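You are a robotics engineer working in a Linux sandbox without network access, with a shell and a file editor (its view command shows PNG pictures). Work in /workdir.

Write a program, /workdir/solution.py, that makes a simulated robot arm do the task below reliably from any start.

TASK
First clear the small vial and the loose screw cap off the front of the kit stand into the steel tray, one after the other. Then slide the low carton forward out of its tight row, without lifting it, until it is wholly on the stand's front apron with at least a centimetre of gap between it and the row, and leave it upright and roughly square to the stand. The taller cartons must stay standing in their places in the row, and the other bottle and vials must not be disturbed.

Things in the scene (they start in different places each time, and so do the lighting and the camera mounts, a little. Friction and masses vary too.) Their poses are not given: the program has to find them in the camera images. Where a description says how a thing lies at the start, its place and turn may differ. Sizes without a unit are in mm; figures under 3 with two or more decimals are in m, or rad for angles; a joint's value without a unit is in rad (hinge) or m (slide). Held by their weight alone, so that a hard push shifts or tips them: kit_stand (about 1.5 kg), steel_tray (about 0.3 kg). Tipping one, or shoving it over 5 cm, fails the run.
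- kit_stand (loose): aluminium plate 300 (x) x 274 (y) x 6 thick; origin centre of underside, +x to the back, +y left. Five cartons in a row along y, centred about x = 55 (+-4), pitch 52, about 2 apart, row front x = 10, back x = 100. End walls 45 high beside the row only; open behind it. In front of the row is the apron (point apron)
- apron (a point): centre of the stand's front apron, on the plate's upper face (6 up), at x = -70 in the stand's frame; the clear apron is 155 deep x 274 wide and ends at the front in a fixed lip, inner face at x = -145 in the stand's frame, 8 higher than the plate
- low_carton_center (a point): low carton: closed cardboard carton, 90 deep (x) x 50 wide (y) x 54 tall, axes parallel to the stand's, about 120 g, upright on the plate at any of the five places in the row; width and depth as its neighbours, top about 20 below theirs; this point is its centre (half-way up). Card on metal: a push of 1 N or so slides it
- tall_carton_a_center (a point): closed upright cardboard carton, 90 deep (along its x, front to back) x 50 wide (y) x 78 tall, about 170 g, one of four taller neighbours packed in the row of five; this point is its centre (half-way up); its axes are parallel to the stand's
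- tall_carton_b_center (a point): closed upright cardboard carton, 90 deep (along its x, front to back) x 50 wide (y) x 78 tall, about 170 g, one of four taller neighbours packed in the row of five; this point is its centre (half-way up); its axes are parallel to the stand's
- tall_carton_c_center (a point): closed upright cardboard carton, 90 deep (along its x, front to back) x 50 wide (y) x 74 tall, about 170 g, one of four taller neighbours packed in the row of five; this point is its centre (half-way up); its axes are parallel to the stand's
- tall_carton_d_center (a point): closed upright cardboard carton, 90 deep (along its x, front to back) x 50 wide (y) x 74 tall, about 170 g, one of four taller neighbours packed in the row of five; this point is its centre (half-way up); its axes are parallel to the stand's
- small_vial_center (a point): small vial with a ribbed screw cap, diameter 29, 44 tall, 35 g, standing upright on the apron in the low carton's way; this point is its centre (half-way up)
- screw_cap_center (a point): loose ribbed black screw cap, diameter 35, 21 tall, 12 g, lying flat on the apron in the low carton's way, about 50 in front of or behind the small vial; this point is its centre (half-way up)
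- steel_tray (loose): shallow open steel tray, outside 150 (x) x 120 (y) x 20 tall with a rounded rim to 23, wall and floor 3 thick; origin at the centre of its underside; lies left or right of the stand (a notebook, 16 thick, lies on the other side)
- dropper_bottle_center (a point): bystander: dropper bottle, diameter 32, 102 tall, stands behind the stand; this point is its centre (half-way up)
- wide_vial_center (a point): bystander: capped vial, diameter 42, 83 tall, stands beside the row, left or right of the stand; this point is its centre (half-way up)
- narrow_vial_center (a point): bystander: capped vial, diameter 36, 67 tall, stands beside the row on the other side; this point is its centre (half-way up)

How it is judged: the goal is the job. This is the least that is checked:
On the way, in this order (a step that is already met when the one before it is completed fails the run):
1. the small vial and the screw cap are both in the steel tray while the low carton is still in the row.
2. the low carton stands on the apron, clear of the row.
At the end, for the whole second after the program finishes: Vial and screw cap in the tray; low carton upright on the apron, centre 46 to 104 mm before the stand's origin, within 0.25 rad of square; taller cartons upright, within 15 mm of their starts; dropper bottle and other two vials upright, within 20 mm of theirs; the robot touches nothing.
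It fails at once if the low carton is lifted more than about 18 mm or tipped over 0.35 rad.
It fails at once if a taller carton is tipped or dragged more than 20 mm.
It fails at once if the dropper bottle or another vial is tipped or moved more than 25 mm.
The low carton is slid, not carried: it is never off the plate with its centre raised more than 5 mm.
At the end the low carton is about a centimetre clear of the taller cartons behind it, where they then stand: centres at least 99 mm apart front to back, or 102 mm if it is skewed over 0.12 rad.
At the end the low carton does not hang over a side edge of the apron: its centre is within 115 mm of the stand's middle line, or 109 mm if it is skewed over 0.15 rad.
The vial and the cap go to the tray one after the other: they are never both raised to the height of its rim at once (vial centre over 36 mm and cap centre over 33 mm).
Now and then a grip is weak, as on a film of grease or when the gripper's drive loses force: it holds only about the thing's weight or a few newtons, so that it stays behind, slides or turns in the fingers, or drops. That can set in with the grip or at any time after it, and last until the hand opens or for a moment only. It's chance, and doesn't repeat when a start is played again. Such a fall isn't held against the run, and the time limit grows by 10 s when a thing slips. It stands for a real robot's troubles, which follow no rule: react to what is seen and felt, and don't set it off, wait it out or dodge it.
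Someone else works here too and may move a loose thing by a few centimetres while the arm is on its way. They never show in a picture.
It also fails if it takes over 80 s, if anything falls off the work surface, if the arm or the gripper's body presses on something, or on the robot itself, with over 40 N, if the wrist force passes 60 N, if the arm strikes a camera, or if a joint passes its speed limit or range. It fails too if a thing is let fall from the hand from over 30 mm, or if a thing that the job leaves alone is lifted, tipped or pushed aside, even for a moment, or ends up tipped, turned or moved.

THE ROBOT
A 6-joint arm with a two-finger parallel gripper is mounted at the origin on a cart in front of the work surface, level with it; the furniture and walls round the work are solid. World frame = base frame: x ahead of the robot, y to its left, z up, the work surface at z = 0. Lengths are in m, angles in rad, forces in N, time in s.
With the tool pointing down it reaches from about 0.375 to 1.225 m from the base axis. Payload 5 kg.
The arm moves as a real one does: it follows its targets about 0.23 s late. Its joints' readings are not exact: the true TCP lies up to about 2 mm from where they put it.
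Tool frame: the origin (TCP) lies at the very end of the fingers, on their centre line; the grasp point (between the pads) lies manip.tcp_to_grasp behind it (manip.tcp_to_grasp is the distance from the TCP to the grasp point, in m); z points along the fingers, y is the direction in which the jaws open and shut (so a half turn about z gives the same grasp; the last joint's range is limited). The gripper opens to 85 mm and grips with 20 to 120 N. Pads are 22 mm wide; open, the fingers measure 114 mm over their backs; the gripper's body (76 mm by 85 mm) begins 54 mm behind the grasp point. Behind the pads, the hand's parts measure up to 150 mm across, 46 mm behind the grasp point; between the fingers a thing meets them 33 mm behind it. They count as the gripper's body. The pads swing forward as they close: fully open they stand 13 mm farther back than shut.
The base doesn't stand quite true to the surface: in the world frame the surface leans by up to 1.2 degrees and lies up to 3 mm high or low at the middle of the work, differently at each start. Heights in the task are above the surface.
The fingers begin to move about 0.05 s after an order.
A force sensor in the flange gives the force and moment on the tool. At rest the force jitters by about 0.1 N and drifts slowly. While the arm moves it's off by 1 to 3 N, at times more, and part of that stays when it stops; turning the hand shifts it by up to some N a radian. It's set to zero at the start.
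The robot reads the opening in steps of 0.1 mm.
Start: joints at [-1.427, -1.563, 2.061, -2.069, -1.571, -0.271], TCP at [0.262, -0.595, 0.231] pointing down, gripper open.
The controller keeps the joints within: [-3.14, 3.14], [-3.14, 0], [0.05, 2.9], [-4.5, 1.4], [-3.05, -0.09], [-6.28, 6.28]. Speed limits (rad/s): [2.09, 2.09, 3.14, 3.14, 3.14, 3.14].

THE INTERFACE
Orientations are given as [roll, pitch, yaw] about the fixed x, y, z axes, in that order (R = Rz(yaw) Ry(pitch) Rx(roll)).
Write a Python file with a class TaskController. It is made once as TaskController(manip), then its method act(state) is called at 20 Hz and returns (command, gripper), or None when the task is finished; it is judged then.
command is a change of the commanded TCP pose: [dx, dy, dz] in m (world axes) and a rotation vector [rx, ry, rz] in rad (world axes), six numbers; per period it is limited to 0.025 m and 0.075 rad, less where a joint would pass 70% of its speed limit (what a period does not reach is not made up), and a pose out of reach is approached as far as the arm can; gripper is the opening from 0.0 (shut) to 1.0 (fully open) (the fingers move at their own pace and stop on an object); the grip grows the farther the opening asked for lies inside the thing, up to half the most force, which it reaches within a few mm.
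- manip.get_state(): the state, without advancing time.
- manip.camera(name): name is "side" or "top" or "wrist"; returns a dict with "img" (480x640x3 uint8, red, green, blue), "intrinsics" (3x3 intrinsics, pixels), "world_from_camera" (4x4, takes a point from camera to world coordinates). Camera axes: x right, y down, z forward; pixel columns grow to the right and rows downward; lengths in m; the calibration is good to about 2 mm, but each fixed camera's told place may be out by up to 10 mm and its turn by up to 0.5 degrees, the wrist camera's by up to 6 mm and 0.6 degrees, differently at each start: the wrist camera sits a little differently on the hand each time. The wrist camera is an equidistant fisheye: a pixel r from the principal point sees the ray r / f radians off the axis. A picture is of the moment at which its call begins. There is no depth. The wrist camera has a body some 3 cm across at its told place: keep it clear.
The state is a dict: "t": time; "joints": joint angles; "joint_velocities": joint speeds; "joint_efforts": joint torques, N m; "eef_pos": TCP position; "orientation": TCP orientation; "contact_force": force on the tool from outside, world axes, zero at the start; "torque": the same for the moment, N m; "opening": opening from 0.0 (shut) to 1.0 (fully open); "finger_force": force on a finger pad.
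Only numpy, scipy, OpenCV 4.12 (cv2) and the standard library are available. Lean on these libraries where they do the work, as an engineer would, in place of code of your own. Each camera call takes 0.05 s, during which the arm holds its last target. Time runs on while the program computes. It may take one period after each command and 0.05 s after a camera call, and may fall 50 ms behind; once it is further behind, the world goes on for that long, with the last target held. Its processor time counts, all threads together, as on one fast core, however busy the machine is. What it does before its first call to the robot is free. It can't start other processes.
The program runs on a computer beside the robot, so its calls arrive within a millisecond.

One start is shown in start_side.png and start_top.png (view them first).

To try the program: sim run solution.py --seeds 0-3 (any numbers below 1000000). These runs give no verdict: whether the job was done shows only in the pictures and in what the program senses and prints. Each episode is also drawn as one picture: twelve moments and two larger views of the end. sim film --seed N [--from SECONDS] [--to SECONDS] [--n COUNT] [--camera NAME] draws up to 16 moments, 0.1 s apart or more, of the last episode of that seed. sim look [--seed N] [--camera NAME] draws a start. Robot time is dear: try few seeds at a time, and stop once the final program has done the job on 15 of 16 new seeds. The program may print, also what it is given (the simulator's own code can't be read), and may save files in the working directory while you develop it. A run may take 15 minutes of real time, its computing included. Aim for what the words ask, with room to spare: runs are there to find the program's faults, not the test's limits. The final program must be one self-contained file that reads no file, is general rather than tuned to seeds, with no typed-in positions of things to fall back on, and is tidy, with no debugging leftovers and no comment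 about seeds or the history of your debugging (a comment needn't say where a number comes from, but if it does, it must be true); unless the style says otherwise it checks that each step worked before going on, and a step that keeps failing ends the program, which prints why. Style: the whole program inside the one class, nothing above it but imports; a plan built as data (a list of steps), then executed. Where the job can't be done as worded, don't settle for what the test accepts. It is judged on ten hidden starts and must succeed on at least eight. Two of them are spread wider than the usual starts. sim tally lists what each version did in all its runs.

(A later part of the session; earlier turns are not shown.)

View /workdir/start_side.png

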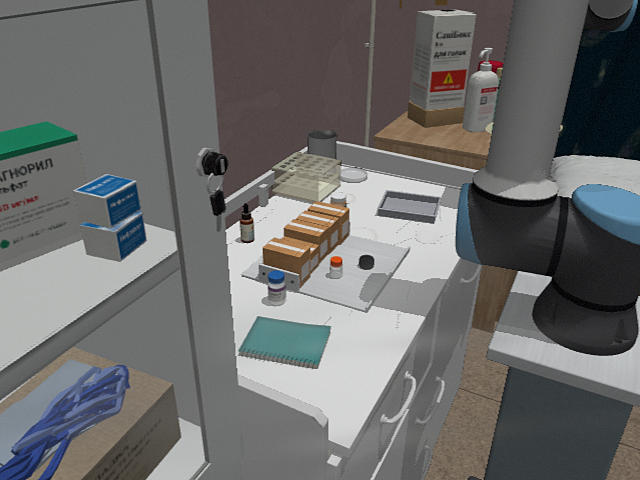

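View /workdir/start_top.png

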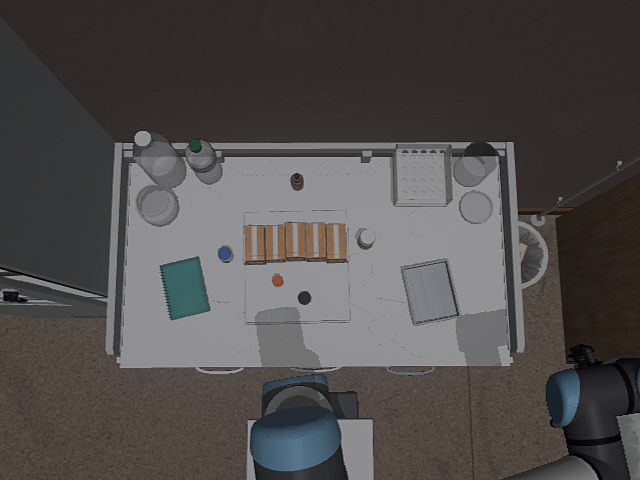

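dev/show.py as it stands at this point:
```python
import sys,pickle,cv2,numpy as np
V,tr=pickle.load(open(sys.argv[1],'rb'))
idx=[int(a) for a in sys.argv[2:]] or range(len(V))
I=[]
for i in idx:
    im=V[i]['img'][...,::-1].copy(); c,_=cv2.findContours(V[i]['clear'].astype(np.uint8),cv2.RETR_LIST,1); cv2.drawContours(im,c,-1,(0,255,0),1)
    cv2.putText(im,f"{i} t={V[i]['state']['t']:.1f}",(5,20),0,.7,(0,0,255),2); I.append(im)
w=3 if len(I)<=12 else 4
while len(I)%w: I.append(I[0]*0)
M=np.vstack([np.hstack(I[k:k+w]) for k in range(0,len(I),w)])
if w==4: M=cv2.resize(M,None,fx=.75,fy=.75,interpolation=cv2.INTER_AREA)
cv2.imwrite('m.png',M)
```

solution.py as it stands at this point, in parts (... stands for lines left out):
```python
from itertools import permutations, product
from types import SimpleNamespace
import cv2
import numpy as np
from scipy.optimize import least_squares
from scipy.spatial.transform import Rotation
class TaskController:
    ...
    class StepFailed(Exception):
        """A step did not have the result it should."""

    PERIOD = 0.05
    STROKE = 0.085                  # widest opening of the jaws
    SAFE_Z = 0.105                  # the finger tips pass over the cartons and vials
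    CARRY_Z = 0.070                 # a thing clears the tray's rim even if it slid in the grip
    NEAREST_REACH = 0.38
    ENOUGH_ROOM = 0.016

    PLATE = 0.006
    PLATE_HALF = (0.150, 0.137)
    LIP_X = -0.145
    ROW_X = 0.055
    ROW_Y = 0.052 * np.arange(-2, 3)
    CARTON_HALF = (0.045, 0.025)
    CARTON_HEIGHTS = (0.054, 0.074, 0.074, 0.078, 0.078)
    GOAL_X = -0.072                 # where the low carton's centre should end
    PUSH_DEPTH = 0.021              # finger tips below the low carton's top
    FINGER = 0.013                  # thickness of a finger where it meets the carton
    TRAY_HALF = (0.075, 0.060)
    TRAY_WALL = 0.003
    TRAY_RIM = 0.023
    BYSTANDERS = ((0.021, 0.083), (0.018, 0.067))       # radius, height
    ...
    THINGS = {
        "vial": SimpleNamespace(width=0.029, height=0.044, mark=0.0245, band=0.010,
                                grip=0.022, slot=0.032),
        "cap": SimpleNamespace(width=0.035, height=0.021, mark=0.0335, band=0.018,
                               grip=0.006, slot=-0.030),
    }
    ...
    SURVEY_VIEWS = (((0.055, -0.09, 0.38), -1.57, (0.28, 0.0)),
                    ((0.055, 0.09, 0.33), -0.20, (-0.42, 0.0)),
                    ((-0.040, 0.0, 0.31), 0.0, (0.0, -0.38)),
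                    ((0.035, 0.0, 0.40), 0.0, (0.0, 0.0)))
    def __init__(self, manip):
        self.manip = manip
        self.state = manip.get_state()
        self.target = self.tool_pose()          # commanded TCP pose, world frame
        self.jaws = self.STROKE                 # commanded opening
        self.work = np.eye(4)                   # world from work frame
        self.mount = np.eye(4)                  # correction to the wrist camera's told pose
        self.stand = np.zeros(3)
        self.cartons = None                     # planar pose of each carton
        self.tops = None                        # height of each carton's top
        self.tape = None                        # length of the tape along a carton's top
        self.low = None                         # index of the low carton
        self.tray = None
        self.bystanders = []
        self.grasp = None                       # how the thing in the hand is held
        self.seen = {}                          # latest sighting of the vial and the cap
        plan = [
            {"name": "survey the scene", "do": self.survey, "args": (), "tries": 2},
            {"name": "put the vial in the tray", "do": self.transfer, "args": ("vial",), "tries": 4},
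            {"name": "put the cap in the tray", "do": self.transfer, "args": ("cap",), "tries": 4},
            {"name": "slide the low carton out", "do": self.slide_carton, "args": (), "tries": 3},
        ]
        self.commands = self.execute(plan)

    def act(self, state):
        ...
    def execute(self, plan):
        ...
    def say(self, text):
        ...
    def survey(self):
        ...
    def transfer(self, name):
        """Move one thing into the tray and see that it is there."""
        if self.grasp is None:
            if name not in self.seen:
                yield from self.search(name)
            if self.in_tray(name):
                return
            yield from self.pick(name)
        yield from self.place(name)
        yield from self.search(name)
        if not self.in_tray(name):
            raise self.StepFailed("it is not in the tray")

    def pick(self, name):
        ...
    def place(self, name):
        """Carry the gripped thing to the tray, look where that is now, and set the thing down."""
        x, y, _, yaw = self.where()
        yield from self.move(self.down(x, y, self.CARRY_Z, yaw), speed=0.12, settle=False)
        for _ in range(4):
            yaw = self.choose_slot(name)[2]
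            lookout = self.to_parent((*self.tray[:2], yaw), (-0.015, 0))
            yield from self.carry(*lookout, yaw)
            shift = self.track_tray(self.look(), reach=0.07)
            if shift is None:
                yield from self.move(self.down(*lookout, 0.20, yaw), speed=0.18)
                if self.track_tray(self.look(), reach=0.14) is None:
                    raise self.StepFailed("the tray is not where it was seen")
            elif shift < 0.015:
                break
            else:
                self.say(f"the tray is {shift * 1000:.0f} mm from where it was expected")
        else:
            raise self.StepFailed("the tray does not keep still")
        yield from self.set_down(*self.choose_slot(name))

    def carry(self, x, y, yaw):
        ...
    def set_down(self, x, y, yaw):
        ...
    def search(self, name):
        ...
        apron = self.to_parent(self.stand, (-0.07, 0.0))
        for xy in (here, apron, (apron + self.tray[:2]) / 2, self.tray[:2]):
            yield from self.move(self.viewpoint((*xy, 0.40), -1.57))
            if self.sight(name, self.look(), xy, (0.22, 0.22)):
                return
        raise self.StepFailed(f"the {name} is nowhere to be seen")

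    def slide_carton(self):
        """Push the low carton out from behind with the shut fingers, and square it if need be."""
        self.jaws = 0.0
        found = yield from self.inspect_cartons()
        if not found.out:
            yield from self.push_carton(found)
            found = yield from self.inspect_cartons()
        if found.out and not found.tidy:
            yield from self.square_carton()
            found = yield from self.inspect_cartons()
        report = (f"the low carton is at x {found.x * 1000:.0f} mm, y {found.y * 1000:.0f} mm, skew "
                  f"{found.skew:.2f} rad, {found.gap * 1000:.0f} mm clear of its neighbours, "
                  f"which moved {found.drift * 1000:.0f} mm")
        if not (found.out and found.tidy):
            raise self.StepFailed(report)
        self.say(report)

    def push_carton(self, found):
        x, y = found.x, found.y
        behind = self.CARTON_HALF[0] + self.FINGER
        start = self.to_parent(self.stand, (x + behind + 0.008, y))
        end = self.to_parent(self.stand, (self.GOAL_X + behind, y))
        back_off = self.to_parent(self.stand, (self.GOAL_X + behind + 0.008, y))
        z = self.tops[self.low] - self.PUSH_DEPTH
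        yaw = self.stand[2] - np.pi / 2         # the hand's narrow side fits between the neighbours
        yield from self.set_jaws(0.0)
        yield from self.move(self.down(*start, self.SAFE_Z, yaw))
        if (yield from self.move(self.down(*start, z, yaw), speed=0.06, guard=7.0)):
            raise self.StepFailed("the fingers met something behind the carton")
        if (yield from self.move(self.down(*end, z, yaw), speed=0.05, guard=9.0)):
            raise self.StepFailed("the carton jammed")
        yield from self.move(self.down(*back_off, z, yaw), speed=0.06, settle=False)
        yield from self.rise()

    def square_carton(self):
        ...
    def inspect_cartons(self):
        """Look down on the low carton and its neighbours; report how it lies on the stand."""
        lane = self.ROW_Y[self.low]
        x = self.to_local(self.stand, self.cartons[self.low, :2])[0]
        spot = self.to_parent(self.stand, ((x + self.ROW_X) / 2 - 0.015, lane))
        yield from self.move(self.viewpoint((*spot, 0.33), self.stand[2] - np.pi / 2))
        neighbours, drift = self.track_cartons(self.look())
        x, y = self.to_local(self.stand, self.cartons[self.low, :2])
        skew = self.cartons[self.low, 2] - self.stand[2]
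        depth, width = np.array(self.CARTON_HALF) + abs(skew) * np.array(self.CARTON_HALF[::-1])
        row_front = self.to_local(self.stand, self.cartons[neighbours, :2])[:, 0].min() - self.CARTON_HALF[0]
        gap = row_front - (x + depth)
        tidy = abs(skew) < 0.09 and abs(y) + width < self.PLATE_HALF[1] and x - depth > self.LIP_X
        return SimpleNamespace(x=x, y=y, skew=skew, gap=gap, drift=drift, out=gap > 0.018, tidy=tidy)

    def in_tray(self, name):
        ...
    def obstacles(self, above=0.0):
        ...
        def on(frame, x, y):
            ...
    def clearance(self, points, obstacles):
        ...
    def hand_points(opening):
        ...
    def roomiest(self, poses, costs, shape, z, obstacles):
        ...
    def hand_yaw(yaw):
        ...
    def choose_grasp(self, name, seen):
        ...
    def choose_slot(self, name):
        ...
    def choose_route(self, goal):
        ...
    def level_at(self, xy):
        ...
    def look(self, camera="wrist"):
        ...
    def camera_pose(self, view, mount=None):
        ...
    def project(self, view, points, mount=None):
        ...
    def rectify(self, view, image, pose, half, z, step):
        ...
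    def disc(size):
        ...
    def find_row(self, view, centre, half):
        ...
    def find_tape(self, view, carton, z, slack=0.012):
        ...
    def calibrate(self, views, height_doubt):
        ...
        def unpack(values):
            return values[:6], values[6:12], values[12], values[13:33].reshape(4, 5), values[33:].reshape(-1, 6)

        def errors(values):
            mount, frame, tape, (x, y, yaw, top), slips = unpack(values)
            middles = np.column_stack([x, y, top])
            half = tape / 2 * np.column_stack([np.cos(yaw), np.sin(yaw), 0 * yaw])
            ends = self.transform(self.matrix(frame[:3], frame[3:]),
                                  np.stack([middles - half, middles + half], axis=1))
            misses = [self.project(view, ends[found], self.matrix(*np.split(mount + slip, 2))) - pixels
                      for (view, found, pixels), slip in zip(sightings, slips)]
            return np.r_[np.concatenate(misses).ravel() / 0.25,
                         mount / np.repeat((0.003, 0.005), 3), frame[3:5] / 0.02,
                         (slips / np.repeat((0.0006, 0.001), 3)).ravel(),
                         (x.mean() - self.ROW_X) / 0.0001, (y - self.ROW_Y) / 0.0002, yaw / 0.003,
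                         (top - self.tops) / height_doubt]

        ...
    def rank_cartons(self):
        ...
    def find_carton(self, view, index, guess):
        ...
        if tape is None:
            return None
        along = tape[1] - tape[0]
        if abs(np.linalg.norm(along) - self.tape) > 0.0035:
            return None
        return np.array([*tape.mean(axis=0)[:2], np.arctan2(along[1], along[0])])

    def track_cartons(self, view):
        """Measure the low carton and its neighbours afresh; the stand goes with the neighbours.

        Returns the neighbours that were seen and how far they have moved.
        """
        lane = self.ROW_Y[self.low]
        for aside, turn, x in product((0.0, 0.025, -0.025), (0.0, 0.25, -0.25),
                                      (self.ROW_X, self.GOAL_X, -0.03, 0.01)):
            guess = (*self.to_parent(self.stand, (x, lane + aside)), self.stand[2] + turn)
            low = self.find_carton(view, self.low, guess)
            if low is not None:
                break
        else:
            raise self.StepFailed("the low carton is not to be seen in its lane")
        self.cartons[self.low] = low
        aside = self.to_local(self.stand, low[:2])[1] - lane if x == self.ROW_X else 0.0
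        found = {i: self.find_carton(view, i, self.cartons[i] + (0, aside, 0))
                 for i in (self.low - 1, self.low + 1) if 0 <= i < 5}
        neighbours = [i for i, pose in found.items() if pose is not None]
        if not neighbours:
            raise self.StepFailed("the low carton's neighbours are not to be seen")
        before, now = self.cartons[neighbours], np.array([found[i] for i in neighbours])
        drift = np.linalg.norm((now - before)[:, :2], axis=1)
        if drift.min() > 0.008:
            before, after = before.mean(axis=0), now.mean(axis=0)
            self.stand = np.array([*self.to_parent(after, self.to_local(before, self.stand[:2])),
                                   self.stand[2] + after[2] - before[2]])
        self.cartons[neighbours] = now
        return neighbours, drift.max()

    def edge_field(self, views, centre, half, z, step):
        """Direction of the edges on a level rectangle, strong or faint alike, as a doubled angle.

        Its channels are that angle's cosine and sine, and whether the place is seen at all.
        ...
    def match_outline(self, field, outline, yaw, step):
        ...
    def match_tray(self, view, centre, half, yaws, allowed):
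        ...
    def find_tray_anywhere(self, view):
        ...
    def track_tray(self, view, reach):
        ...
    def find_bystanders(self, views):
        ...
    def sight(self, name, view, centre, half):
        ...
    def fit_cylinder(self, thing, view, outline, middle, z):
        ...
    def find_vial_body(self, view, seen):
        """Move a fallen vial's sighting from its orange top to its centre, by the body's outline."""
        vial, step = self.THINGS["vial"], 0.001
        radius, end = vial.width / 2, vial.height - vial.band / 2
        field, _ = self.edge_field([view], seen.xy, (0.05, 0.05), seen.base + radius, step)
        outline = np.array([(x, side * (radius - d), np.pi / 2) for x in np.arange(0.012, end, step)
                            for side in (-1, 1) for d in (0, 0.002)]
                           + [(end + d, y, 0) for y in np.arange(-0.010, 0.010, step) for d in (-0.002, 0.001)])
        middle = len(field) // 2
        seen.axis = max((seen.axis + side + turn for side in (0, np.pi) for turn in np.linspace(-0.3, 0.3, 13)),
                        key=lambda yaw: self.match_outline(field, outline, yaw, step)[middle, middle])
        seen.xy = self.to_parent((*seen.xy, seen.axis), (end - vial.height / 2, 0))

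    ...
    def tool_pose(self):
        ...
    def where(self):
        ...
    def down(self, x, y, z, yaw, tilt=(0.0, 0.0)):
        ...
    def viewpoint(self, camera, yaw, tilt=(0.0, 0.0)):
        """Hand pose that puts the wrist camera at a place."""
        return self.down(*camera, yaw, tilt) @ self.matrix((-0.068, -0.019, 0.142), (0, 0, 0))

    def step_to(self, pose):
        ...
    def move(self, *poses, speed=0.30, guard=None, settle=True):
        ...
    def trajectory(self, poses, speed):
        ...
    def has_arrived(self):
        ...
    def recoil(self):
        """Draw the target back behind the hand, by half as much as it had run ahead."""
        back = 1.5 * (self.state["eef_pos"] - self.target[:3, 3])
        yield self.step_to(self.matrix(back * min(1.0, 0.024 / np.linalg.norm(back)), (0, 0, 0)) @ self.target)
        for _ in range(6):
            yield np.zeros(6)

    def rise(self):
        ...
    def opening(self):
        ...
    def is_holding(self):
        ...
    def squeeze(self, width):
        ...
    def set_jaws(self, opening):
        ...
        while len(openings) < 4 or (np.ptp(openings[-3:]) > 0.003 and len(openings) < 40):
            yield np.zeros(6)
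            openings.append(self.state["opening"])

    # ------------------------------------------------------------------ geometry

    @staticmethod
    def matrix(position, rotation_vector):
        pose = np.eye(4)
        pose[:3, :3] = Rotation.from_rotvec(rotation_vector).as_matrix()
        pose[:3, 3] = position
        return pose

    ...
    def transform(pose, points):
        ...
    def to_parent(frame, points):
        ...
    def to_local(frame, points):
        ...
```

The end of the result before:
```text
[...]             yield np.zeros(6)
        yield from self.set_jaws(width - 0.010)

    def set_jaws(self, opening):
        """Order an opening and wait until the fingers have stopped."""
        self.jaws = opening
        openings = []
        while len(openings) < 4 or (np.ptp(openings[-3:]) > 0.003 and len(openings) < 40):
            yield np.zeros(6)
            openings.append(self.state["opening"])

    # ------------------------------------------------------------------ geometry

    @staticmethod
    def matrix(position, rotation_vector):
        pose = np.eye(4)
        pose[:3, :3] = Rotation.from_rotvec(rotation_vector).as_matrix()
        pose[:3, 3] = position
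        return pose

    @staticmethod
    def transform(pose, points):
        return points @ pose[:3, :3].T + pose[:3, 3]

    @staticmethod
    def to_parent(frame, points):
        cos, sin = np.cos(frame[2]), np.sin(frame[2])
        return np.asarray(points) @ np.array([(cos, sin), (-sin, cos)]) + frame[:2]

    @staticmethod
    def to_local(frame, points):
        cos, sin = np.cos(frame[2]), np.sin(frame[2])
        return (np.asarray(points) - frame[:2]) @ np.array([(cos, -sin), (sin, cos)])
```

```bash
cd /workdir; python3 dev/show.py data/r_0.3051_-0.0289.pkl 13 14 15 16; cat > dev/off9.py <<'E'
import sys,glob,pickle,time,numpy as np,cv2
sys.path.insert(0,'.')
from solution import TaskController as TC
np.set_printoptions(precision=1,suppress=True,linewidth=200)
class M:
    def get_state(s): return s.st
    def camera(s,n): return s.c
for f in sorted(glob.glob('data/r_*')):
    V,tr=pickle.load(open(f,'rb')); m=M(); m.st=V[0]['state']; t=TC(m); print(f)
    for i,v in enumerate(V):
        if v['state']['opening']>.01 and not (f.endswith('0289.pkl') and i>13): continue
        t.work,t.mount,t.tray,t.state=v['work'],v['mount'],v['tray'],v['state']; m.c=dict(img=v['img'],intrinsics=v['K'],world_from_camera=v['pose'])
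        vw=t.look(); out=[]
        for y in t.ROW_Y:
            a=t.find_tape(vw,(.055,y,0),.082,slack=.035); out.append(None if a is None else np.r_[a.mean(0)[:2],np.linalg.norm(a[1]-a[0])]*1e3)
        print('  ',i,*out)
E
python3 dev/off9.py
```

View /workdir/m.png

```text
data/r_0.2855_0.0074.pkl
   23 None [ 51.  -52.4  87.5] [51.5 -0.1 79.5] [53.8 51.6 86. ] None
   24 None [ 51.  -52.4  87.5] None [53.8 51.7 86. ] None
data/r_0.2907_0.0080.pkl
   13 [  55.  -104.2   79.5] [ 54.5 -51.5  87.5] None None None
   14 None [ 54.3 -51.4  87. ] None None None
data/r_0.2980_-0.0170.pkl
   23 None [ 55.  -52.   87.5] [51.   0.3 79.5] [53.5 51.8 85.5] None
   24 None [ 55.  -52.   87.5] None [53.5 51.8 85.5] None
data/r_0.2993_0.0141.pkl
   14 None None [55.8  0.7 86. ] [53.8 52.  79. ] [ 51.  104.5  87.5]
   15 None None [55.8  0.7 86. ] None [ 51.  104.5  87.5]
data/r_0.3044_-0.0416.pkl
   13 [  53.  -103.9   79.5] [ 55.8 -51.6  87. ] None None None
   14 None [ 55.5 -51.5  87.5] None None None
data/r_0.3046_-0.0243.pkl
   14 [  54.  -103.6   79.5] [ 57.2 -51.9  87. ] None None None
   15 None [ 57.2 -51.8  87. ] None None None
data/r_0.3051_-0.0289.pkl
   13 [  51.5 -103.8   79.5] [ 56.  -51.4  87.5] None None None
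   14 None [ 53.5 -55.1  84. ] None None None
   15 None [ 53.5 -54.9  85.1] None None None
   16 None [ 53.5 -54.8  85.1] None None None
data/r_0.3098_-0.0302.pkl
   14 [  51.2 -104.2   80. ] [ 54.  -51.3  87.5] None None None
   15 None [ 54.  -51.3  87.5] None None None
data/r_0.3152_0.0258.pkl
   14 [  54.  -103.8   79.5] [ 52.3 -52.2  86. ] None None None
   15 None [ 52.3 -52.2  86. ] None None None
data/r_0.3335_0.0201.pkl
   13 [  53.  -104.1   87.5] [ 53.  -51.8  79.5] [51.8 -0.2 86. ] None None
   14 [  52.8 -104.    87. ] None [51.8 -0.2 86. ] None None
data/r_0.3476_0.0052.pkl
   13 None [ 51.8 -51.5  86. ] [52.  -0.1 79.5] [56.2 52.5 87. ] None
   14 None [ 51.8 -51.5  86. ] None [56.2 52.4 87. ] None
data/r_0.3523_0.0037.pkl
   13 [  54.2 -104.2   79. ] [ 54.5 -51.2  87.5] None None None
   14 None [ 54.3 -51.2  87. ] None None None
```

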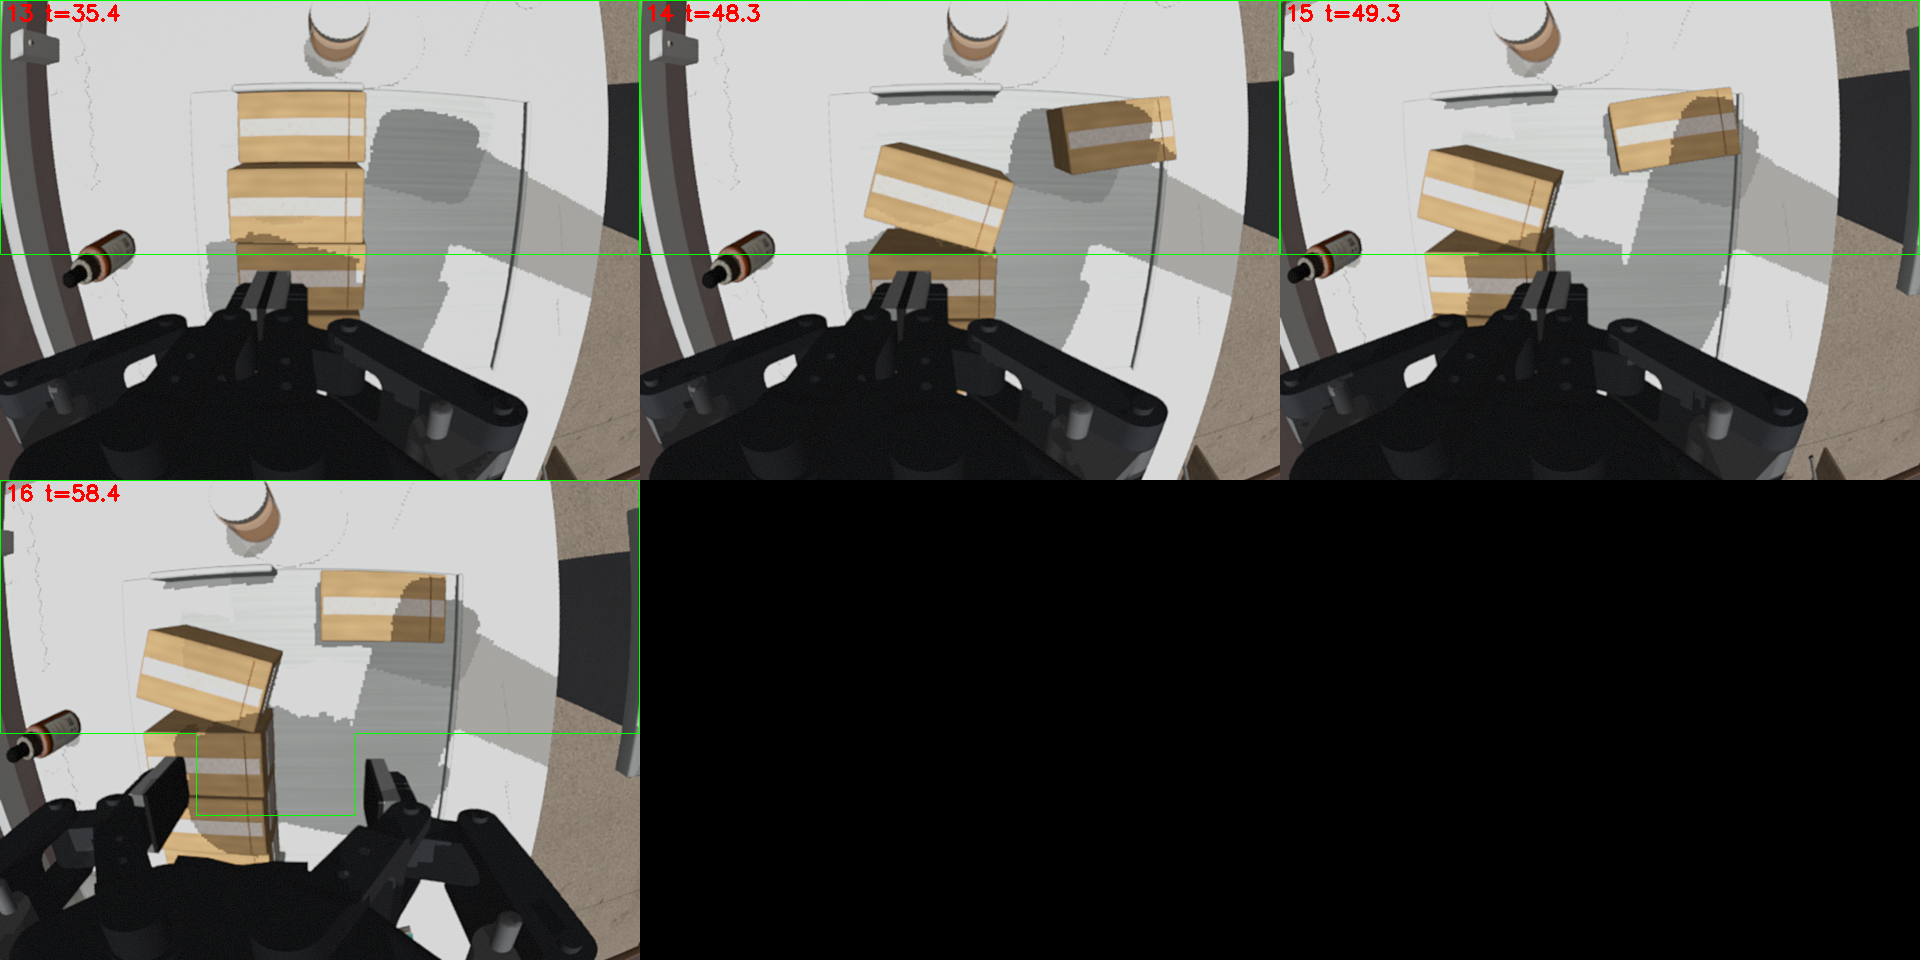

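```bash
cd /workdir; sim film --seed 5 --from 40 --to 47.5 --n 12 --camera wrist
```

```text
picture: /workdir/pics/part_0_5.png
```

View /workdir/pics/part_0_5.png

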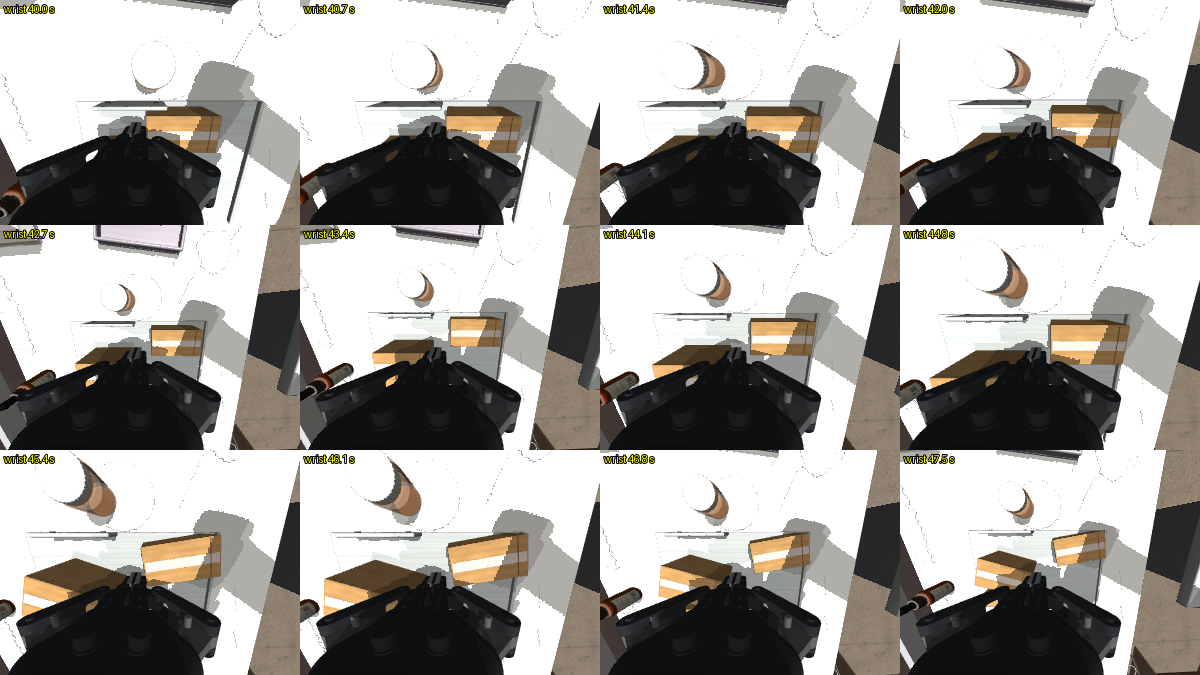

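```bash
cd /workdir; (sed -n 1,9p dev/edit1.py; cat <<'E'
rep('''                yield from self.search(name)
            if self.in_tray(name):''','''                yield from self.search(name)
                if np.linalg.norm(self.seen[name].xy - self.tray[:2]) < 0.14:
                    yield from self.look_for_tray()     # it fell in the tray, or close by
            if self.in_tray(name):''')
rep('''                yield from self.move(self.down(*lookout, 0.20, yaw), speed=0.18)
                if self.track_tray(self.look(), reach=0.14) is None:
                    raise self.StepFailed("the tray is not where it was seen")
''','''                yield from self.look_for_tray()
                yield from self.move(self.down(*self.tray[:2], self.SAFE_Z, yaw), speed=0.18)
''')
rep('''    def slide_carton(self):''','''    def look_for_tray(self):
        yield from self.move(self.viewpoint((*self.tray[:2], 0.34), -1.57), speed=0.18)
        if self.track_tray(self.look(), reach=0.14) is None:
            raise self.StepFailed("the tray is not where it was seen")

    def slide_carton(self):''')
rep('''        neighbours, drift = self.track_cartons(self.look())
''','''        neighbours, drift = self.track_cartons(self.look())
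''')
rep('''        row_front = self.to_local(self.stand, self.cartons[neighbours, :2])[:, 0].min() - self.CARTON_HALF[0]
''','''        row_front = self.to_local(self.stand, neighbours[:, :2])[:, 0].min() - self.CARTON_HALF[0]
''')
method('track_cartons','''
    def track_cartons(self, view):
        """Measure the low carton afresh; returns its neighbours' poses and how far they moved."""
        lane = self.ROW_Y[self.low]
        for aside, turn, x in product((0.0, 0.025, -0.025), (0.0, 0.25, -0.25),
                                      (self.ROW_X, self.GOAL_X, -0.03, 0.01)):
            guess = (*self.to_parent(self.stand, (x, lane + aside)), self.stand[2] + turn)
            low = self.find_carton(view, self.low, guess)
            if low is not None:
                break
        else:
            raise self.StepFailed("the low carton is not to be seen in its lane")
        self.cartons[self.low] = low
        aside = 0.0 if self.pushed else self.to_local(self.stand, low[:2])[1] - lane
        found = {i: self.find_carton(view, i, self.cartons[i] + (0, aside, 0))
                 for i in (self.low - 1, self.low + 1) if 0 <= i < 5}
        neighbours = [i for i, pose in found.items() if pose is not None]
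        if not neighbours:
            raise self.StepFailed("the low carton's neighbours are not to be seen")
        before, now = self.cartons[neighbours], np.array([found[i] for i in neighbours])
        change = now - before
        drift = np.linalg.norm(change[:, :2], axis=1) + self.CARTON_HALF[0] * np.abs(change[:, 2])
        if drift.min() > 0.006 and not self.pushed:     # someone has moved the whole stand
            place = self.to_local(before.mean(axis=0), self.stand[:2])
            self.stand = np.array([*self.to_parent(now.mean(axis=0), place),
                                   self.stand[2] + change[:, 2].mean()])
            self.cartons[neighbours] = now
        return now, drift.max()
''')
rep("        self.tray = None\n","        self.pushed = False                     # whether the hand has been at the low carton\n        self.tray = None\n")
rep('''        yield from self.move(self.down(*start, self.SAFE_Z, yaw))
''','''        yield from self.move(self.down(*start, self.SAFE_Z, yaw))
        self.pushed = True
''')
rep('''    def push_carton(self, found):
''','''    def push_carton(self, found):
        """Put the shut fingers down behind the low carton and push it along its lane."""
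''')
rep("    NEAREST_REACH = 0.38\n    ENOUGH_ROOM = 0.016\n","    NEAREST_REACH = 0.38            # from the base axis, with the hand pointing down\n    ENOUGH_ROOM = 0.016             # clearance round the hand beyond which more is no better\n    CAMERA_ON_HAND = np.array([0.068, 0.019, -0.142])   # nominal, in the tool frame\n")
rep("self.matrix((-0.068, -0.019, 0.142), (0, 0, 0))","self.matrix(-self.CAMERA_ON_HAND)")
rep("def matrix(position, rotation_vector):","def matrix(position, rotation_vector=(0, 0, 0)):")
rep("self.matrix(back * min(1.0, 0.024 / np.linalg.norm(back)), (0, 0, 0))","self.matrix(back * min(1.0, 0.024 / np.linalg.norm(back)))")
rep("    PLATE = 0.006\n","    PLATE = 0.006                   # height of the stand's upper face\n")
rep('''            return values[:6], values[6:12], values[12], values[13:33].reshape(4, 5), values[33:].reshape(-1, 6)''',
'''            mount, frame, tape, cartons, wobbles = np.split(values, (6, 12, 13, 33))
            return mount, frame, tape[0], cartons.reshape(4, 5), wobbles.reshape(-1, 6)''')
rep("(x, y, yaw, top), slips =","(x, y, yaw, top), wobbles ="); rep("mount + slip, 2","mount + wobble, 2"); rep("slip in zip(sightings, slips)","wobble in zip(sightings, wobbles)"); rep("(slips / np","(wobbles / np")
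rep('''        outline = np.array([(x, side * (radius - d), np.pi / 2) for x in np.arange(0.012, end, step)
                            for side in (-1, 1) for d in (0, 0.002)]
                           + [(end + d, y, 0) for y in np.arange(-0.010, 0.010, step) for d in (-0.002, 0.001)])
        middle = len(field) // 2
        seen.axis = max((seen.axis + side + turn for side in (0, np.pi) for turn in np.linspace(-0.3, 0.3, 13)),
                        key=lambda yaw: self.match_outline(field, outline, yaw, step)[middle, middle])''',
'''        sides = [(x, side * (radius - d), np.pi / 2)
                 for x, side, d in product(np.arange(0.012, end, step), (-1, 1), (0, 0.002))]
        foot = [(end + d, y, 0) for y, d in product(np.arange(-0.010, 0.010, step), (-0.002, 0.001))]
        outline, middle = np.array(sides + foot), len(field) // 2
        yaws = seen.axis + np.add.outer((0, np.pi), np.linspace(-0.3, 0.3, 13)).ravel()
        seen.axis = max(yaws, key=lambda yaw: self.match_outline(field, outline, yaw, step)[middle, middle])''')
open('solution.py','w').write(s)
E
) > dev/edit5.py; python3 dev/edit5.py; awk 'length>108' solution.py; sed -n 300,680p solution.py
```

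```text
        skew = self.cartons[self.low, 2] - self.stand[2]
        depth, width = np.array(self.CARTON_HALF) + abs(skew) * np.array(self.CARTON_HALF[::-1])
        row_front = self.to_local(self.stand, neighbours[:, :2])[:, 0].min() - self.CARTON_HALF[0]
        gap = row_front - (x + depth)
        tidy = abs(skew) < 0.09 and abs(y) + width < self.PLATE_HALF[1] and x - depth > self.LIP_X
        return SimpleNamespace(x=x, y=y, skew=skew, gap=gap, drift=drift, out=gap > 0.018, tidy=tidy)

    def in_tray(self, name):
        inside = np.abs(self.to_local(self.tray, self.seen[name].xy))
        return bool(np.all(inside < np.array(self.TRAY_HALF) - 0.010))

    # ------------------------------------------------------------------ choosing poses

    def obstacles(self, above=0.0):
        """Upright rounded boxes: (planar pose, half length, half width, rounding, height)."""
        def on(frame, x, y):
            return (*self.to_parent(frame, (x, y)), frame[2])

        length, width = np.array(self.TRAY_HALF) - self.TRAY_WALL / 2
        boxes = [(self.stand, *self.PLATE_HALF, 0, self.PLATE),
                 (on(self.stand, self.ROW_X, 0), 0.049, self.PLATE_HALF[1], 0, self.tops.max()),
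                 (on(self.stand, self.LIP_X - 0.003, 0), 0.003, self.PLATE_HALF[1], 0, self.PLATE + 0.008)]
        for sign in (-1, 1):
            boxes.append((on(self.tray, sign * length, 0), 0, width, 0.003, self.TRAY_RIM))
            boxes.append((on(self.tray, 0, sign * width), length, 0, 0.003, self.TRAY_RIM))
        # The work surface's raised side may run close by the tray, away from the stand.
        beyond = self.tray[1] + np.sign(self.tray[1]) * (width + 0.025)
        boxes.append(((self.tray[0], beyond, self.tray[2]), 0.10, 0, 0.005, 0.065))
        boxes += [((*xy, 0), 0, 0, *self.BYSTANDERS[0]) for xy in self.bystanders]
        for name, seen in self.seen.items():
            radius = self.THINGS[name].width / 2
            boxes.append(((*seen.xy, seen.axis), radius * seen.lying, 0, radius, seen.top))
        return [box for box in boxes if box[-1] > above]

    def clearance(self, points, obstacles):
        """Distance from each point to the nearest obstacle, negative inside one."""
        nearest = np.full(points.shape[:-1], np.inf)
        for pose, length, width, rounding, height in obstacles:
            out = np.abs(self.to_local(pose, points[..., :2])) - (length, width)
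            flat = np.linalg.norm(np.maximum(out, 0), axis=-1) + np.minimum(out.max(-1), 0) - rounding
            above = points[..., 2] - height
            gap = np.hypot(np.maximum(flat, 0), np.maximum(above, 0))
            nearest = np.minimum(nearest, gap + np.minimum(np.maximum(flat, above), 0))
        return nearest

    @staticmethod
    def hand_points(opening):
        """Points on the hand's outside: (along the pads, across the jaws, above the tips)."""
        jaw = opening / 2
        profile = ((0.011, jaw, 0.0), (0.011, jaw + 0.009, 0.0), (0.011, jaw + 0.013, 0.020),
                   (0.014, jaw + 0.022, 0.036), (0.020, jaw + 0.033, 0.049),
                   (0.020, jaw / 2 + 0.054, 0.065), (0.040, 0.040, 0.073), (0.040, 0.015, 0.073))
        return np.array([(i * x, j * y, z) for x, y, z in profile
                         for i in (-1, 0, 1) for j in (-1, 1)])

    def roomiest(self, poses, costs, shape, z, obstacles):
        """The cheapest of the planar poses that leave the most room, up to enough, round shape."""
        cos, sin = np.cos(poses[:, 2:]), np.sin(poses[:, 2:])
        x, y, up = shape.T
        points = np.stack(np.broadcast_arrays(poses[:, :1] + cos * x - sin * y,
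                                              poses[:, 1:2] + sin * x + cos * y, z + up), axis=-1)
        room = self.clearance(points, obstacles).min(axis=1)
        best = np.argmax(np.minimum(room, self.ENOUGH_ROOM) - costs)
        return poses[best], room[best]

    @staticmethod
    def hand_yaw(yaw):
        """The equivalent hand yaw, modulo a half turn, that keeps the camera away from the arm."""
        return (yaw + 1.8) % np.pi - 1.8

    def choose_grasp(self, name, seen):
        """The roomiest grasp; narrower openings and higher grips are used only when cramped."""
        thing = self.THINGS[name]
        if seen.lying:                          # across its axis, or else by its two ends
            ways = [(thing.width, np.array([seen.axis])), (thing.height, np.array([seen.axis + np.pi / 2]))]
        else:
            ways = [(thing.width, np.radians(np.arange(0, 180, 10)))]
        obstacles = self.obstacles(above=seen.base)
        options = []
        for (spare, higher), (span, yaws) in product(
                ((0.026, 0.0), (0.016, 0.0), (0.016, 0.003), (0.010, 0.006)), ways):
            yaws = self.hand_yaw(yaws)
            poses = np.column_stack([np.tile(seen.xy, (len(yaws), 1)), yaws])
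            z = seen.base + (0.006 if seen.lying else thing.grip) + higher
            pose, room = self.roomiest(poses, 0.002 * np.abs(yaws), self.hand_points(span + spare),
                                       z, obstacles)
            length = thing.width + thing.height - span if seen.lying else span
            options.append(SimpleNamespace(yaw=pose[2], z=z, span=span, length=length, room=room,
                                           opening=span + spare, above_base=z - seen.base,
                                           below_top=seen.top - z))
            if room > 0.006:
                break
        grasp = max(options, key=lambda option: option.room)
        if grasp.room < 0:
            raise self.StepFailed("there is no room for the fingers round it")
        return grasp

    def choose_slot(self, name):
        """Hand pose for setting the held thing down in the tray."""
        thing, grasp = self.THINGS[name], self.grasp
        along, across, turn = (a.ravel() for a in np.meshgrid(
            np.linspace(-0.04, 0.04, 11), np.linspace(-0.024, 0.024, 7), np.radians([0, 45, 90, 135])))
        yaws = self.hand_yaw(self.tray[2] + turn)
        poses = np.column_stack([self.to_parent(self.tray, np.column_stack([along, across])), yaws])
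        costs = 0.1 * np.hypot(along - thing.slot, across) + 0.003 * np.abs(yaws - self.tray[2])
        ring = np.radians(np.arange(0, 360, 30))
        held = np.column_stack([grasp.length * np.cos(ring), grasp.span * np.sin(ring), 0 * ring]) / 2
        shape = np.vstack([self.hand_points(grasp.width + 0.012), held])
        z = self.TRAY_WALL + grasp.above_base
        return self.roomiest(poses, costs, shape, z, self.obstacles())[0]

    def choose_route(self, goal):
        """Shortest way to goal, with at most one corner, that keeps off the tall things."""
        start, goal = self.where()[:2], np.array(goal)
        middle = (start + goal) / 2
        if np.linalg.norm(goal - start) < 0.02:
            return [goal]
        steps = np.linspace(-0.16, 0.16, 17)
        corners = middle + np.stack(np.meshgrid(steps, steps), axis=-1).reshape(-1, 1, 2)
        part = np.linspace(0, 1, 16)[:, None]
        paths = np.concatenate([start + part * (corners - start),
                                corners + part * (goal - corners)], axis=1)
        paths = np.dstack([paths, np.zeros(paths.shape[:2])])
        room = self.clearance(paths, self.obstacles(above=self.CARRY_Z))
        radius = np.linalg.norm(self.transform(self.work, paths)[..., :2], axis=-1)
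        trouble = np.maximum(0.065 - room, 0) + np.maximum(self.NEAREST_REACH - radius, 0)
        strides = np.linalg.norm(np.diff(paths, axis=1), axis=-1)
        costs = (strides * (1 + 200 * trouble[:, 1:])).sum(axis=1)
        costs += 0.01 * np.linalg.norm(corners[:, 0] - middle, axis=1)
        return [corners[np.argmin(costs), 0], goal]

    def level_at(self, xy):
        """Height of what a thing at xy stands on."""
        if np.all(np.abs(self.to_local(self.stand, xy)) < self.PLATE_HALF):
            return self.PLATE
        if np.all(np.abs(self.to_local(self.tray, xy)) < self.TRAY_HALF):
            return self.TRAY_WALL
        return 0.0

    # ------------------------------------------------------------------ seeing

    def look(self, camera="wrist"):
        shot = self.manip.camera(camera)
        rgb = shot["img"].astype(np.float32)
        red, _, blue = cv2.split(rgb)
        view = SimpleNamespace(rgb=rgb, warmth=(red - blue) / (red + blue + 20),
                               intrinsics=np.array(shot["intrinsics"]), wrist=camera == "wrist",
                               pose=np.array(shot["world_from_camera"]),
                               clear=np.ones(red.shape, np.float32))
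        if view.wrist:                          # blank out the hand, but for the gap in the jaws
            jaw = self.opening() / 2
            tips = self.transform(np.linalg.inv(self.work) @ self.tool_pose(),
                                  np.array([(0.011, -jaw, 0), (0.011, jaw, 0)]))
            (left, row), (right, _) = self.project(view, tips).astype(int)
            view.clear[row - 12:] = 0
            if self.grasp is None:
                view.clear[row - 12:row + 70, left + 6:right - 6] = 1
            else:                               # a held thing sticks out beyond the tips
                view.clear[row - 50:, left - 10:right + 10] = 0
        return view

    def camera_pose(self, view, mount=None):
        """Work frame from camera frame."""
        pose = np.linalg.inv(self.work) @ view.pose
        return pose @ (self.mount if mount is None else mount) if view.wrist else pose

    def project(self, view, points, mount=None):
        local = self.transform(np.linalg.inv(self.camera_pose(view, mount)), points)
        if view.wrist:
            off_axis = np.maximum(np.hypot(local[..., 0], local[..., 1]), 1e-9)
            scale = np.arctan2(off_axis, local[..., 2]) / off_axis
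        else:
            scale = 1 / local[..., 2]
        return local[..., :2] * scale[..., None] * np.diag(view.intrinsics)[:2] + view.intrinsics[:2, 2]

    def rectify(self, view, image, pose, half, z, step):
        """The image as it falls on a level rectangle round pose: columns along x, rows along y.

        Also returns where the picture shows that rectangle, and the map from pixels to places.
        """
        count = np.round(np.array(half) / step)
        x, y = np.meshgrid(*(step * np.arange(-n, n + 1) for n in count))
        places = self.to_parent(pose, np.dstack([x, y]))
        pixels = self.project(view, np.dstack([places, np.full(x.shape, z)])).astype(np.float32)
        patch = cv2.remap(image, pixels, None, cv2.INTER_LINEAR, borderMode=cv2.BORDER_REPLICATE)
        clear = cv2.remap(view.clear, pixels, None, cv2.INTER_NEAREST) > 0
        return patch, clear, lambda pixel: self.to_parent(pose, (np.array(pixel) - count) * step)

    @staticmethod
    def disc(size):
        return cv2.getStructuringElement(cv2.MORPH_ELLIPSE, (size, size))

    def find_row(self, view, centre, half):
        """Rough pose of the stand, as a matrix, from the brown block of its cartons."""
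        step = 0.002
        rgb, clear, place = self.rectify(view, view.rgb, (*centre, 0), half, 0.078, step)
        hue, saturation, _ = cv2.split(cv2.cvtColor(rgb, cv2.COLOR_RGB2HSV))
        card = ((hue > 18) & (hue < 55) & (saturation > 0.26) & clear).astype(np.uint8)
        card = cv2.morphologyEx(card, cv2.MORPH_OPEN, self.disc(3))
        card = cv2.morphologyEx(card, cv2.MORPH_CLOSE, np.ones((13, 3), np.uint8))
        card = cv2.morphologyEx(card, cv2.MORPH_OPEN, self.disc(31))
        for contour in cv2.findContours(card, cv2.RETR_EXTERNAL, cv2.CHAIN_APPROX_NONE)[0]:
            middle, sides, angle = cv2.minAreaRect(contour)
            if 0.07 < min(sides) * step < 0.135 and 0.22 < max(sides) * step < 0.31:
                yaw = np.radians(angle + 90 * (sides[0] > sides[1]))
                row = (*place(middle), (yaw + np.pi / 2) % np.pi - np.pi / 2)
                return self.matrix((*self.to_parent(row, (-self.ROW_X, 0)), 0), (0, 0, row[2]))
        raise self.StepFailed("the row of cartons is not to be seen")

    def find_tape(self, view, carton, z, slack=0.012):
        """Front and back end of the white tape on a carton's top near the given pose, or None."""
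        step = 0.0005
        warmth, clear, place = self.rectify(view, view.warmth, carton,
                                            (0.053 + slack, 0.034), z, step)
        smooth = cv2.blur(warmth, (3, 9))
        flanks = np.minimum(np.roll(smooth, 21, axis=0), np.roll(smooth, -21, axis=0))
        contrast = flanks - cv2.blur(warmth, (3, 17))
        contrast[:26], contrast[-26:] = 0, 0
        # The tape's centre line, from the contrast's centre across it in each column.
        across = cv2.blur(contrast, (15, 5))
        peaks, strength = across.argmax(axis=0), across.max(axis=0)
        level = np.percentile(strength, 75)
        columns = np.flatnonzero(strength > 0.8 * level)
        if level < 0.10 or len(columns) * step < 0.05:
            return None
        rows = np.arange(len(warmth))[:, None]
        weight = (np.maximum(across - 0.5 * level, 0) * (np.abs(rows - peaks) < 20))[:, columns]
        middles = (weight * rows).sum(axis=0) / weight.sum(axis=0)
        dx, dy, x0, y0 = cv2.fitLine(np.float32(np.column_stack([columns, middles])),
                                     cv2.DIST_L1, 0, 0.01, 0.01).ravel()
        line = y0 + (np.arange(warmth.shape[1]) - x0) * dy / dx
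        if line.min() < 0 or line.max() > len(warmth) - 1:
            return None
        # Its ends, where the contrast along that line falls to half.
        on_line = np.round(line).astype(int), np.arange(len(line))
        profile = np.minimum(contrast[on_line], level) - level / 2
        total = np.cumsum(profile)
        back = np.argmax(total - np.minimum.accumulate(total))
        front = np.argmin(total[:back + 1])
        if (front < 4 or back > len(line) - 5 or not clear[on_line][front - 4:back + 5].all()
                or not 0.075 < (back - front) * step < 0.102):
            return None
        return np.array([(*place((end + 0.5, line[end])), z) for end in (front, back)])

    def calibrate(self, views, height_doubt):
        """Bundle adjustment of the camera's mount, the work frame and the cartons, on their tapes."""
        sightings = []
        for view in views:
            tapes = [self.find_tape(view, carton, top) for carton, top in zip(self.cartons, self.tops)]
            found = [i for i, tape in enumerate(tapes) if tape is not None]
            if len(found) >= 2:
                sightings.append((view, found, self.project(view, np.array([tapes[i] for i in found]))))
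        counts = [sum(i in found for _, found, _ in sightings) for i in range(5)]
        if len(sightings) < 3 or min(counts) < 2:
            raise self.StepFailed("the cartons show in too few pictures")

        # Unknowns: mount (6), frame (6), tape length, each carton's x, y, yaw and top, and for
        # each picture the arm's own small error (6).
        def unpack(values):
            mount, frame, tape, cartons, wobbles = np.split(values, (6, 12, 13, 33))
            return mount, frame, tape[0], cartons.reshape(4, 5), wobbles.reshape(-1, 6)

        def errors(values):
            mount, frame, tape, (x, y, yaw, top), wobbles = unpack(values)
            middles = np.column_stack([x, y, top])
            half = tape / 2 * np.column_stack([np.cos(yaw), np.sin(yaw), 0 * yaw])
            ends = self.transform(self.matrix(frame[:3], frame[3:]),
                                  np.stack([middles - half, middles + half], axis=1))
            misses = [self.project(view, ends[found], self.matrix(*np.split(mount + wobble, 2))) - pixels
                      for (view, found, pixels), wobble in zip(sightings, wobbles)]
            return np.r_[np.concatenate(misses).ravel() / 0.25,
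                         mount / np.repeat((0.003, 0.005), 3), frame[3:5] / 0.02,
                         (wobbles / np.repeat((0.0006, 0.001), 3)).ravel(),
                         (x.mean() - self.ROW_X) / 0.0001, (y - self.ROW_Y) / 0.0002, yaw / 0.003,
                         (top - self.tops) / height_doubt]

        guess = np.r_[np.zeros(12), 2 * self.CARTON_HALF[0], self.cartons.T.ravel(), self.tops,
                      np.zeros(6 * len(sightings))]
        fit = least_squares(errors, guess, loss="soft_l1", f_scale=2.0, x_scale=0.003, ftol=1e-3)
        if np.median(np.abs(fit.fun)) > 2.0:
            raise self.StepFailed("the pictures of the cartons do not agree")
        mount, frame, self.tape, cartons, _ = unpack(fit.x)
        self.mount = self.matrix(mount[:3], mount[3:])
        self.work = self.work @ self.matrix(frame[:3], frame[3:])
        self.cartons, self.tops = cartons[:3].T.copy(), cartons[3]

    def rank_cartons(self):
        """Give each carton its known height: only the true order leaves their bottoms in line."""
        orders = self.PLATE + np.array(sorted(set(permutations(self.CARTON_HEIGHTS))))
        lines, misfits = np.polyfit(self.ROW_Y, (self.tops - orders).T, 1, full=True)[:2]
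        best = np.argmin(misfits)
        if np.sqrt(misfits[best] / 5) > 0.003:
            raise self.StepFailed("the cartons' heights do not come out as they should")
        slope, rise = lines[:, best]
        self.work = self.work @ self.matrix((0, slope * self.tops.mean(), rise), (slope, 0, 0))
        self.tops = orders[best]
        self.low = int(np.argmin(self.tops))

    def find_carton(self, view, index, guess):
        """Planar pose of a carton near guess, or None. One of another height has the wrong size."""
        tape = self.find_tape(view, guess, self.tops[index], slack=0.035)
        if tape is None:
            return None
        along = tape[1] - tape[0]
        if abs(np.linalg.norm(along) - self.tape) > 0.0035:
            return None
        return np.array([*tape.mean(axis=0)[:2], np.arctan2(along[1], along[0])])

    def track_cartons(self, view):
        """Measure the low carton afresh; returns its neighbours' poses and how far they moved."""
        lane = self.ROW_Y[self.low]
        for aside, turn, x in product((0.0, 0.025, -0.025), (0.0, 0.25, -0.25),
                                      (self.ROW_X, self.GOAL_X, -0.03, 0.01)):
            guess = (*self.to_parent(self.stand, (x, lane + aside)), self.stand[2] + turn)
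            low = self.find_carton(view, self.low, guess)
            if low is not None:
                break
        else:
            raise self.StepFailed("the low carton is not to be seen in its lane")
        self.cartons[self.low] = low
        aside = 0.0 if self.pushed else self.to_local(self.stand, low[:2])[1] - lane
        found = {i: self.find_carton(view, i, self.cartons[i] + (0, aside, 0))
                 for i in (self.low - 1, self.low + 1) if 0 <= i < 5}
        neighbours = [i for i, pose in found.items() if pose is not None]
        if not neighbours:
            raise self.StepFailed("the low carton's neighbours are not to be seen")
        before, now = self.cartons[neighbours], np.array([found[i] for i in neighbours])
        change = now - before
        drift = np.linalg.norm(change[:, :2], axis=1) + self.CARTON_HALF[0] * np.abs(change[:, 2])
        if drift.min() > 0.006 and not self.pushed:     # someone has moved the whole stand
            place = self.to_local(before.mean(axis=0), self.stand[:2])
            self.stand = np.array([*self.to_parent(now.mean(axis=0), place),
                                   self.stand[2] + change[:, 2].mean()])
            self.cartons[neighbours] = now
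        return now, drift.max()

    def edge_field(self, views, centre, half, z, step):
        """Direction of the edges on a level rectangle, strong or faint alike, as a doubled angle.

        Its channels are that angle's cosine and sine, and whether the place is seen at all.
        """
        field = 0
        for view in views:
            patch, clear, place = self.rectify(view, np.log(view.rgb + 25), (*centre, 0), half, z, step)
            dx, dy = (cv2.Sobel(patch, cv2.CV_32F, *order, scale=1 / 8) for order in ((1, 0), (0, 1)))
            power = (dx * dx + dy * dy).mean(axis=2) + 0.02 ** 2
            channels = np.dstack([(dx * dx - dy * dy).mean(axis=2), (2 * dx * dy).mean(axis=2), power])
            field = field + channels * (cv2.erode(np.uint8(clear), self.disc(5)) / power)[..., None]
        return cv2.GaussianBlur(np.float32(field / len(views)), (0, 0), 0.8), place

    def match_outline(self, field, outline, yaw, step):
        """How well the visible part of an outline of (x, y, normal's angle) fits at each pixel."""
        pixels = np.round(self.to_parent((0, 0, yaw), outline[:, :2]) / step).astype(int)
        reach = np.abs(pixels).max()
        doubled = 2 * (outline[:, 2] + yaw)
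        sums = []
        for channel, weights in enumerate((np.cos(doubled), np.sin(doubled), 1.0)):
            kernel = np.zeros((2 * reach + 1,) * 2, np.float32)
            np.add.at(kernel, (pixels[:, 1] + reach, pixels[:, 0] + reach), weights / len(outline))
            sums.append(cv2.filter2D(field[..., channel], -1, kernel, borderType=cv2.BORDER_CONSTANT))
        return (sums[0] + sums[1]) / (sums[2] + 0.15)

    def match_tray(self, view, centre, half, yaws, allowed):
        """Best pose of the tray's rim in a rectangle, and its score; allowed limits the places."""
        step = 0.002
        field, place = self.edge_field([view], centre, half, self.TRAY_RIM - 0.002, step)
        length, width = np.array(self.TRAY_HALF) - self.TRAY_WALL / 2
        outline = np.array([(x, side * (width + d), np.pi / 2) for side in (-1, 1) for d in (-step, step)
                            for x in np.arange(-length, length, step)]
                           + [(side * (length + d), y, 0) for side in (-1, 1) for d in (-step, step)
                              for y in np.arange(-width, width, step)])
        mask = allowed(place(np.dstack(np.indices(field.shape[:2])[::-1]))).astype(np.uint8)
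        found = []
        for yaw in yaws:
            _, score, _, pixel = cv2.minMaxLoc(self.match_outline(field, outline, yaw, step), mask)
            found.append((np.array([*place(pixel), yaw]), score))
        return max(found, key=lambda match: match[1])

    def find_tray_anywhere(self, view):
        """The tray lies beside the stand, on the side that the coloured notebook does not."""
        rgb, _, _ = self.rectify(view, view.rgb, (-0.04, 0, 0), (0.17, 0.55), 0.016, 0.005)
```

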